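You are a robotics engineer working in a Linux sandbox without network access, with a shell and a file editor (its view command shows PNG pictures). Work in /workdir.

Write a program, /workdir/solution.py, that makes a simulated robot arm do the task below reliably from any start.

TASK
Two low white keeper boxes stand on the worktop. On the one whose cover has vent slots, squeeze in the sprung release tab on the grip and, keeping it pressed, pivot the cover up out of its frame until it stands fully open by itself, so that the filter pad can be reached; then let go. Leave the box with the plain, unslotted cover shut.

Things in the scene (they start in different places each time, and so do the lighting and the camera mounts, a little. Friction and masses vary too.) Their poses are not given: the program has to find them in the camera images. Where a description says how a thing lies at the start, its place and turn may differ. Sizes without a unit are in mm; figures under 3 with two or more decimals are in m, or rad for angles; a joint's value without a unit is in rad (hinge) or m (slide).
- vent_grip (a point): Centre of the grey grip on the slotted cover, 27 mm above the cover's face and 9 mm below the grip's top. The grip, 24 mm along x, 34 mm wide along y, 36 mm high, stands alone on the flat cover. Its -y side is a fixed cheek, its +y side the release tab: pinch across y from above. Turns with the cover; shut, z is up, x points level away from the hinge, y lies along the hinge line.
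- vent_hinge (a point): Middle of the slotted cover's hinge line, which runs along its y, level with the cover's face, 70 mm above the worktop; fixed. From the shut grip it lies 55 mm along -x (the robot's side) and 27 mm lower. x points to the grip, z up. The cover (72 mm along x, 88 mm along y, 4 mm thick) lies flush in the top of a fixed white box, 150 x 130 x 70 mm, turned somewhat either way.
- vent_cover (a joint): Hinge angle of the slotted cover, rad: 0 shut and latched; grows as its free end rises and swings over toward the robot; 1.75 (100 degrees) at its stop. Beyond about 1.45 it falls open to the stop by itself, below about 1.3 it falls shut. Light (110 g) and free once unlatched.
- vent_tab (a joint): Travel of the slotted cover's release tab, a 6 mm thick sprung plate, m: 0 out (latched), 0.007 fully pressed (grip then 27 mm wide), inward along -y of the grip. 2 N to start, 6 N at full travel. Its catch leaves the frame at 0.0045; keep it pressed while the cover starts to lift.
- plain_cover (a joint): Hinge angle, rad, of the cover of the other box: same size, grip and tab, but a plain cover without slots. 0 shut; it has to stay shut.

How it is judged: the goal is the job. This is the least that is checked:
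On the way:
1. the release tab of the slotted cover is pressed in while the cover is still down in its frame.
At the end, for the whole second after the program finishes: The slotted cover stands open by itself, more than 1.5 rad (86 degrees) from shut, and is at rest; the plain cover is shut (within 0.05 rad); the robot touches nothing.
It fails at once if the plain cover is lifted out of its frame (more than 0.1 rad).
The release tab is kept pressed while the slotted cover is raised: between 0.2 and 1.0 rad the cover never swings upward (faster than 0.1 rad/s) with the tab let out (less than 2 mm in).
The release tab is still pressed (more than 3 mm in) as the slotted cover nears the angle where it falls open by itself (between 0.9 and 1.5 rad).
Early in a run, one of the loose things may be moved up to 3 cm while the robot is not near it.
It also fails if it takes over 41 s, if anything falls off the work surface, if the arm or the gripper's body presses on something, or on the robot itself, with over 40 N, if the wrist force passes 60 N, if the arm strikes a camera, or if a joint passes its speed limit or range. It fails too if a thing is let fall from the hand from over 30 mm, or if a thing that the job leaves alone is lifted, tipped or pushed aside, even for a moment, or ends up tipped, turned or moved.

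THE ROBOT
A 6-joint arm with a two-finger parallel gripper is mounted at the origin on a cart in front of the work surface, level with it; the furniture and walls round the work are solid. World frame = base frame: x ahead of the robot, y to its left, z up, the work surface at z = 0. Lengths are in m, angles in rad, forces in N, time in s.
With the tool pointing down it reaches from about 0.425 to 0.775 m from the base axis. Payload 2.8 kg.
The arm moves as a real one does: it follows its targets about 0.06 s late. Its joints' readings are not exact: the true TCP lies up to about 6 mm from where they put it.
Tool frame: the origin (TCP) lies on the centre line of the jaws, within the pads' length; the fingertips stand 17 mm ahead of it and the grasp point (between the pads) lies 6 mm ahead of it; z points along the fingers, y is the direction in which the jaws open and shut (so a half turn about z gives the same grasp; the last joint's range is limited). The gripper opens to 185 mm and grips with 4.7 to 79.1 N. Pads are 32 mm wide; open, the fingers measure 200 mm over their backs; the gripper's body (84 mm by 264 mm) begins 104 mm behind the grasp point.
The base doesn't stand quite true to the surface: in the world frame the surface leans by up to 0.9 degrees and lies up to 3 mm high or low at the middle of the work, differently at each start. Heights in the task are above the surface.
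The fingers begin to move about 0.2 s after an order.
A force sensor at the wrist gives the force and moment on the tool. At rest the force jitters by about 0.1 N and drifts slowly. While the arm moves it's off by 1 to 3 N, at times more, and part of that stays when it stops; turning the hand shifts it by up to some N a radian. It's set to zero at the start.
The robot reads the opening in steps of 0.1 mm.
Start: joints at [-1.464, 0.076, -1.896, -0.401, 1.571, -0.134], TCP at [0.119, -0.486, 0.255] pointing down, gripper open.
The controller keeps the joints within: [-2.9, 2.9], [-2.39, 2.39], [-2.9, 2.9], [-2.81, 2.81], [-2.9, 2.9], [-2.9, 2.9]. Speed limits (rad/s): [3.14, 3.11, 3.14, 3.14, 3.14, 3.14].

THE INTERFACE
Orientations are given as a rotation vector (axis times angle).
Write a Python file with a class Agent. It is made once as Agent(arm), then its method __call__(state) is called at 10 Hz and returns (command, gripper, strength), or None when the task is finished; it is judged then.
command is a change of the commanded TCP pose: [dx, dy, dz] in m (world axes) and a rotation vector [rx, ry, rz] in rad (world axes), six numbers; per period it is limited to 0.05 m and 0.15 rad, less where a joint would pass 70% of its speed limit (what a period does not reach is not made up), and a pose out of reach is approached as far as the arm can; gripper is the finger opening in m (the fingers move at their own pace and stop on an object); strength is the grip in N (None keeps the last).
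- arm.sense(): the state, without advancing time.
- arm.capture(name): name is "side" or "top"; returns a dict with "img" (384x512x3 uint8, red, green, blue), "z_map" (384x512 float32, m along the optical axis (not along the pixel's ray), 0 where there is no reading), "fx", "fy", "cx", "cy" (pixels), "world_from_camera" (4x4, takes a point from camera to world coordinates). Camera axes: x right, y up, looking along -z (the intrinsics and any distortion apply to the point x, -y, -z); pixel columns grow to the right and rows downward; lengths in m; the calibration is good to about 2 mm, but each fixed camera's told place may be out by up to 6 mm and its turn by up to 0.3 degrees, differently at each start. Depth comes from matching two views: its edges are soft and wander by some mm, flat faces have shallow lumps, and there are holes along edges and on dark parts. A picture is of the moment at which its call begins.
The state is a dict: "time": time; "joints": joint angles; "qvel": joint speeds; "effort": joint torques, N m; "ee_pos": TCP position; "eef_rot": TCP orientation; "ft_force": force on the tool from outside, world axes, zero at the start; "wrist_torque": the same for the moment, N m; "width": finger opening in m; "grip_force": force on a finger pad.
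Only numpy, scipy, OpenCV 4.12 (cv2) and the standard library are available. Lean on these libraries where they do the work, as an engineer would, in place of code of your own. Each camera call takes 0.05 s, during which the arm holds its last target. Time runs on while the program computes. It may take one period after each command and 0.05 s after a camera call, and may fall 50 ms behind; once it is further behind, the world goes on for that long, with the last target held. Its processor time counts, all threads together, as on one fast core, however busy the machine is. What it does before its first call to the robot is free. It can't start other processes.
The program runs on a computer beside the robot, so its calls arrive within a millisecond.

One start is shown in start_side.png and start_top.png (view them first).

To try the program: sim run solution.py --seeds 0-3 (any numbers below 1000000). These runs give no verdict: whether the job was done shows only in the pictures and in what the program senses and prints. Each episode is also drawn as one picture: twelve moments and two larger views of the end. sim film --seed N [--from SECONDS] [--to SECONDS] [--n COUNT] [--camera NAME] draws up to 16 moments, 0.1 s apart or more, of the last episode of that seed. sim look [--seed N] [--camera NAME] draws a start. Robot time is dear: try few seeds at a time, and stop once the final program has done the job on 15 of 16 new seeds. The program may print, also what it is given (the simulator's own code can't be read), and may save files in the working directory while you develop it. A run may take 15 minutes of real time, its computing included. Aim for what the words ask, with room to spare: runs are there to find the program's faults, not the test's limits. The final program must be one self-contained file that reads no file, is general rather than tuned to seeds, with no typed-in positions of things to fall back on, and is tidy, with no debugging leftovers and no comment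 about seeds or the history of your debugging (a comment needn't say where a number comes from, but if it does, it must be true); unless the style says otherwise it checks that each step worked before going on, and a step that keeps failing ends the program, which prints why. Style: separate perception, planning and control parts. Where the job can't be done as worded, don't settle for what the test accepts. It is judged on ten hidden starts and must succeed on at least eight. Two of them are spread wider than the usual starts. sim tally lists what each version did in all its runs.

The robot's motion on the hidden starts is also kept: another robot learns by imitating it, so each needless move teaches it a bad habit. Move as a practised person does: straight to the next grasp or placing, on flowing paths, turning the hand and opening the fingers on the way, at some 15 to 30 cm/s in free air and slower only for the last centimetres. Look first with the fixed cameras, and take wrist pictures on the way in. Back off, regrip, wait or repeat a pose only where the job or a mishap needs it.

View /workdir/start_side.png

View /workdir/start_top.png

```bash
cd /workdir; ls -la; sim --help; sim run --help; sim film --help; sim look --help; nproc; python3 -V
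```

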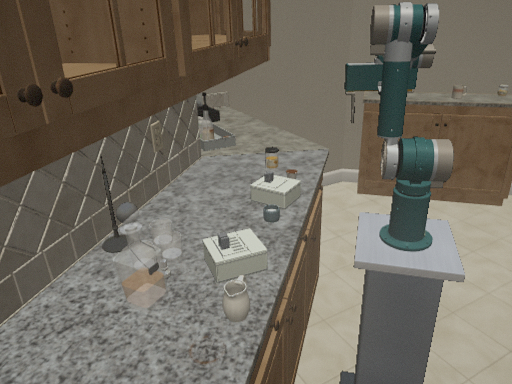

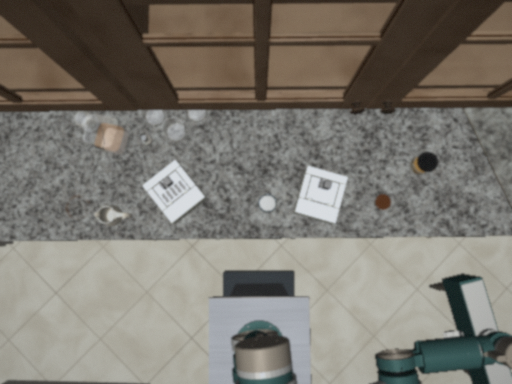

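```text
total 604
drwxr-xr-x  3 agent agent   4096 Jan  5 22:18 .
drwxr-xr-x 23 root  root    4096 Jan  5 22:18 ..
drwxr-xr-x  2 agent agent   4096 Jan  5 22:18 pics
-rw-r--r--  1 agent agent 332992 Jan  1  1970 start_side.png
-rw-r--r--  1 agent agent 269461 Jan  1  1970 start_top.png
usage: sim [-h] {run,look,film,tally} ...

positional arguments:
  {run,look,film,tally}

options:
  -h, --help            show this help message and exit
usage: sim run [-h] [--seeds SEEDS] [--film] program

positional arguments:
  program

options:
  -h, --help     show this help message and exit
  --seeds SEEDS
  --film
usage: sim film [-h] [--seed SEED] [--from START] [--to STOP] [--n N]
                [--camera CAMERA]

options:
  -h, --help       show this help message and exit
  --seed SEED
  --from START
  --to STOP
  --n N
  --camera CAMERA
usage: sim look [-h] [--seed SEED] [--camera CAMERA]

options:
  -h, --help       show this help message and exit
  --seed SEED
  --camera CAMERA
4
Python 3.13.15
```

```bash
cd /workdir; mkdir -p data; cat > grab.py <<'E'
import numpy as np, pickle, os, time
class Agent:
    def __init__(s, arm): s.arm=arm
    def __call__(s, st):
        d={'st':st}
        for n in ('top','side'):
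            d[n]=[s.arm.capture(n) for _ in range(4)]
        k='%08d'%(int(d['top'][0]['world_from_camera'][0,3]*1e9)%10**8)
        pickle.dump(d,open(f'/workdir/data/{k}.pkl','wb'))
        print(k)
        return None
E
time sim run grab.py --seeds 0-7; ls -la data pics; python3 -c "
import pickle,glob
d=pickle.load(open(glob.glob('data/*')[0],'rb'));print(d['st'])
for n in ('top','side'):print({k:v for k,v in d[n][0].items() if k not in('img','z_map')})
import matplotlib"
```

```text
seed 0: ran (1.7 s)
  peaks (forces smoothed over 0.04 s; joint_speed as a share of its limit): {'wrist_N': 0.02, 'joint_speed': 0.0}
  printed:
    60153810
seed 1: ran (1.7 s)
  peaks (forces smoothed over 0.04 s; joint_speed as a share of its limit): {'wrist_N': 0.02, 'joint_speed': 0.0}
  printed:
    77238016
seed 2: ran (1.7 s)
  peaks (forces smoothed over 0.04 s; joint_speed as a share of its limit): {'wrist_N': 0.14, 'joint_speed': 0.0}
  printed:
    42000483
seed 3: ran (1.7 s)
  peaks (forces smoothed over 0.04 s; joint_speed as a share of its limit): {'wrist_N': 0.15, 'joint_speed': 0.0}
  printed:
    39573150
seed 4: ran (1.7 s)
  peaks (forces smoothed over 0.04 s; joint_speed as a share of its limit): {'wrist_N': 0.14, 'joint_speed': 0.0}
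  printed:
    73962730
seed 5: ran (1.7 s)
  peaks (forces smoothed over 0.04 s; joint_speed as a share of its limit): {'wrist_N': 0.16, 'joint_speed': 0.0}
  printed:
    35237401
seed 6: ran (1.7 s)
  peaks (forces smoothed over 0.04 s; joint_speed as a share of its limit): {'wrist_N': 0.15, 'joint_speed': 0.0}
  printed:
    58221960
seed 7: ran (1.7 s)
  peaks (forces smoothed over 0.04 s; joint_speed as a share of its limit): {'wrist_N': 0.02, 'joint_speed': 0.0}
  printed:
    50309238
8 run
data:
total 86056
drwxr-xr-x 2 agent agent     4096 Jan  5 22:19 .
drwxr-xr-x 4 agent agent     4096 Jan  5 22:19 ..
-rw-r--r-- 1 agent agent 11013349 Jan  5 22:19 35237401.pkl
-rw-r--r-- 1 agent agent 11013349 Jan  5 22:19 39573150.pkl
-rw-r--r-- 1 agent agent 11013349 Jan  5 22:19 42000483.pkl
-rw-r--r-- 1 agent agent 11013349 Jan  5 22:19 50309238.pkl
-rw-r--r-- 1 agent agent 11013349 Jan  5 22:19 58221960.pkl
-rw-r--r-- 1 agent agent 11013349 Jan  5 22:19 60153810.pkl
-rw-r--r-- 1 agent agent 11013349 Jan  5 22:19 73962730.pkl
-rw-r--r-- 1 agent agent 11013349 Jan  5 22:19 77238016.pkl

pics:
total 8
drwxr-xr-x 2 agent agent 4096 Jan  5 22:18 .
drwxr-xr-x 4 agent agent 4096 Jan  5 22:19 ..
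{'time': 0.0, 'joints': array([-1.463993  ,  0.0767454 , -1.89646126, -0.40048596,  1.57080625,
       -0.13400297]), 'qvel': array([-3.08363868e-04,  1.01445704e-05,  1.82647045e-04, -2.36673979e-04,
        6.53798623e-04, -3.48087871e-04]), 'effort': array([-2.20792331e-01, -2.02069214e+01,  1.81724431e+01, -5.40692034e+00,
       -2.72844341e-02, -1.83275583e-02]), 'ee_pos': array([ 0.11921551, -0.4851165 ,  0.25471129]), 'eef_rot': array([-2.47109039e+00,  1.93768044e+00,  2.09609033e-03]), 'ft_force': array([0., 0., 0.]), 'wrist_torque': array([ 0.00485482, -0.00169219, -0.00448248]), 'grip_force': 0.0, 'width': 0.18459}
{'fx': 445.31605604284147, 'fy': 445.31605604284147, 'cx': 259.2470586718072, 'cy': 186.6785538527946, 'world_from_camera': array([[-0.01470383,  0.99545043, -0.09413948,  0.35030924],
       [-0.99976912, -0.01316139,  0.01698466,  0.01303564],
       [ 0.01566838,  0.09436749,  0.99541412,  1.41891454],
       [ 0.        ,  0.        ,  0.        ,  1.        ]])}
{'fx': 399.4691130870614, 'fy': 399.4691130870614, 'cx': 259.693238925281, 'cy': 189.82090537304023, 'world_from_camera': array([[-0.9490027 ,  0.13867858, -0.28312917,  0.11440436],
       [-0.31512148, -0.38987798,  0.86527083,  1.13679151],
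       [ 0.0096087 ,  0.91036444,  0.41369586,  0.66558665],
       [ 0.        ,  0.        ,  0.        ,  1.        ]])}

real	0m12.163s
user	0m0.021s
sys	0m0.004s
Traceback (most recent call last):
  File "<string>", line 5, in <module>
    import matplotlib
ModuleNotFoundError: No module named 'matplotlib'
```

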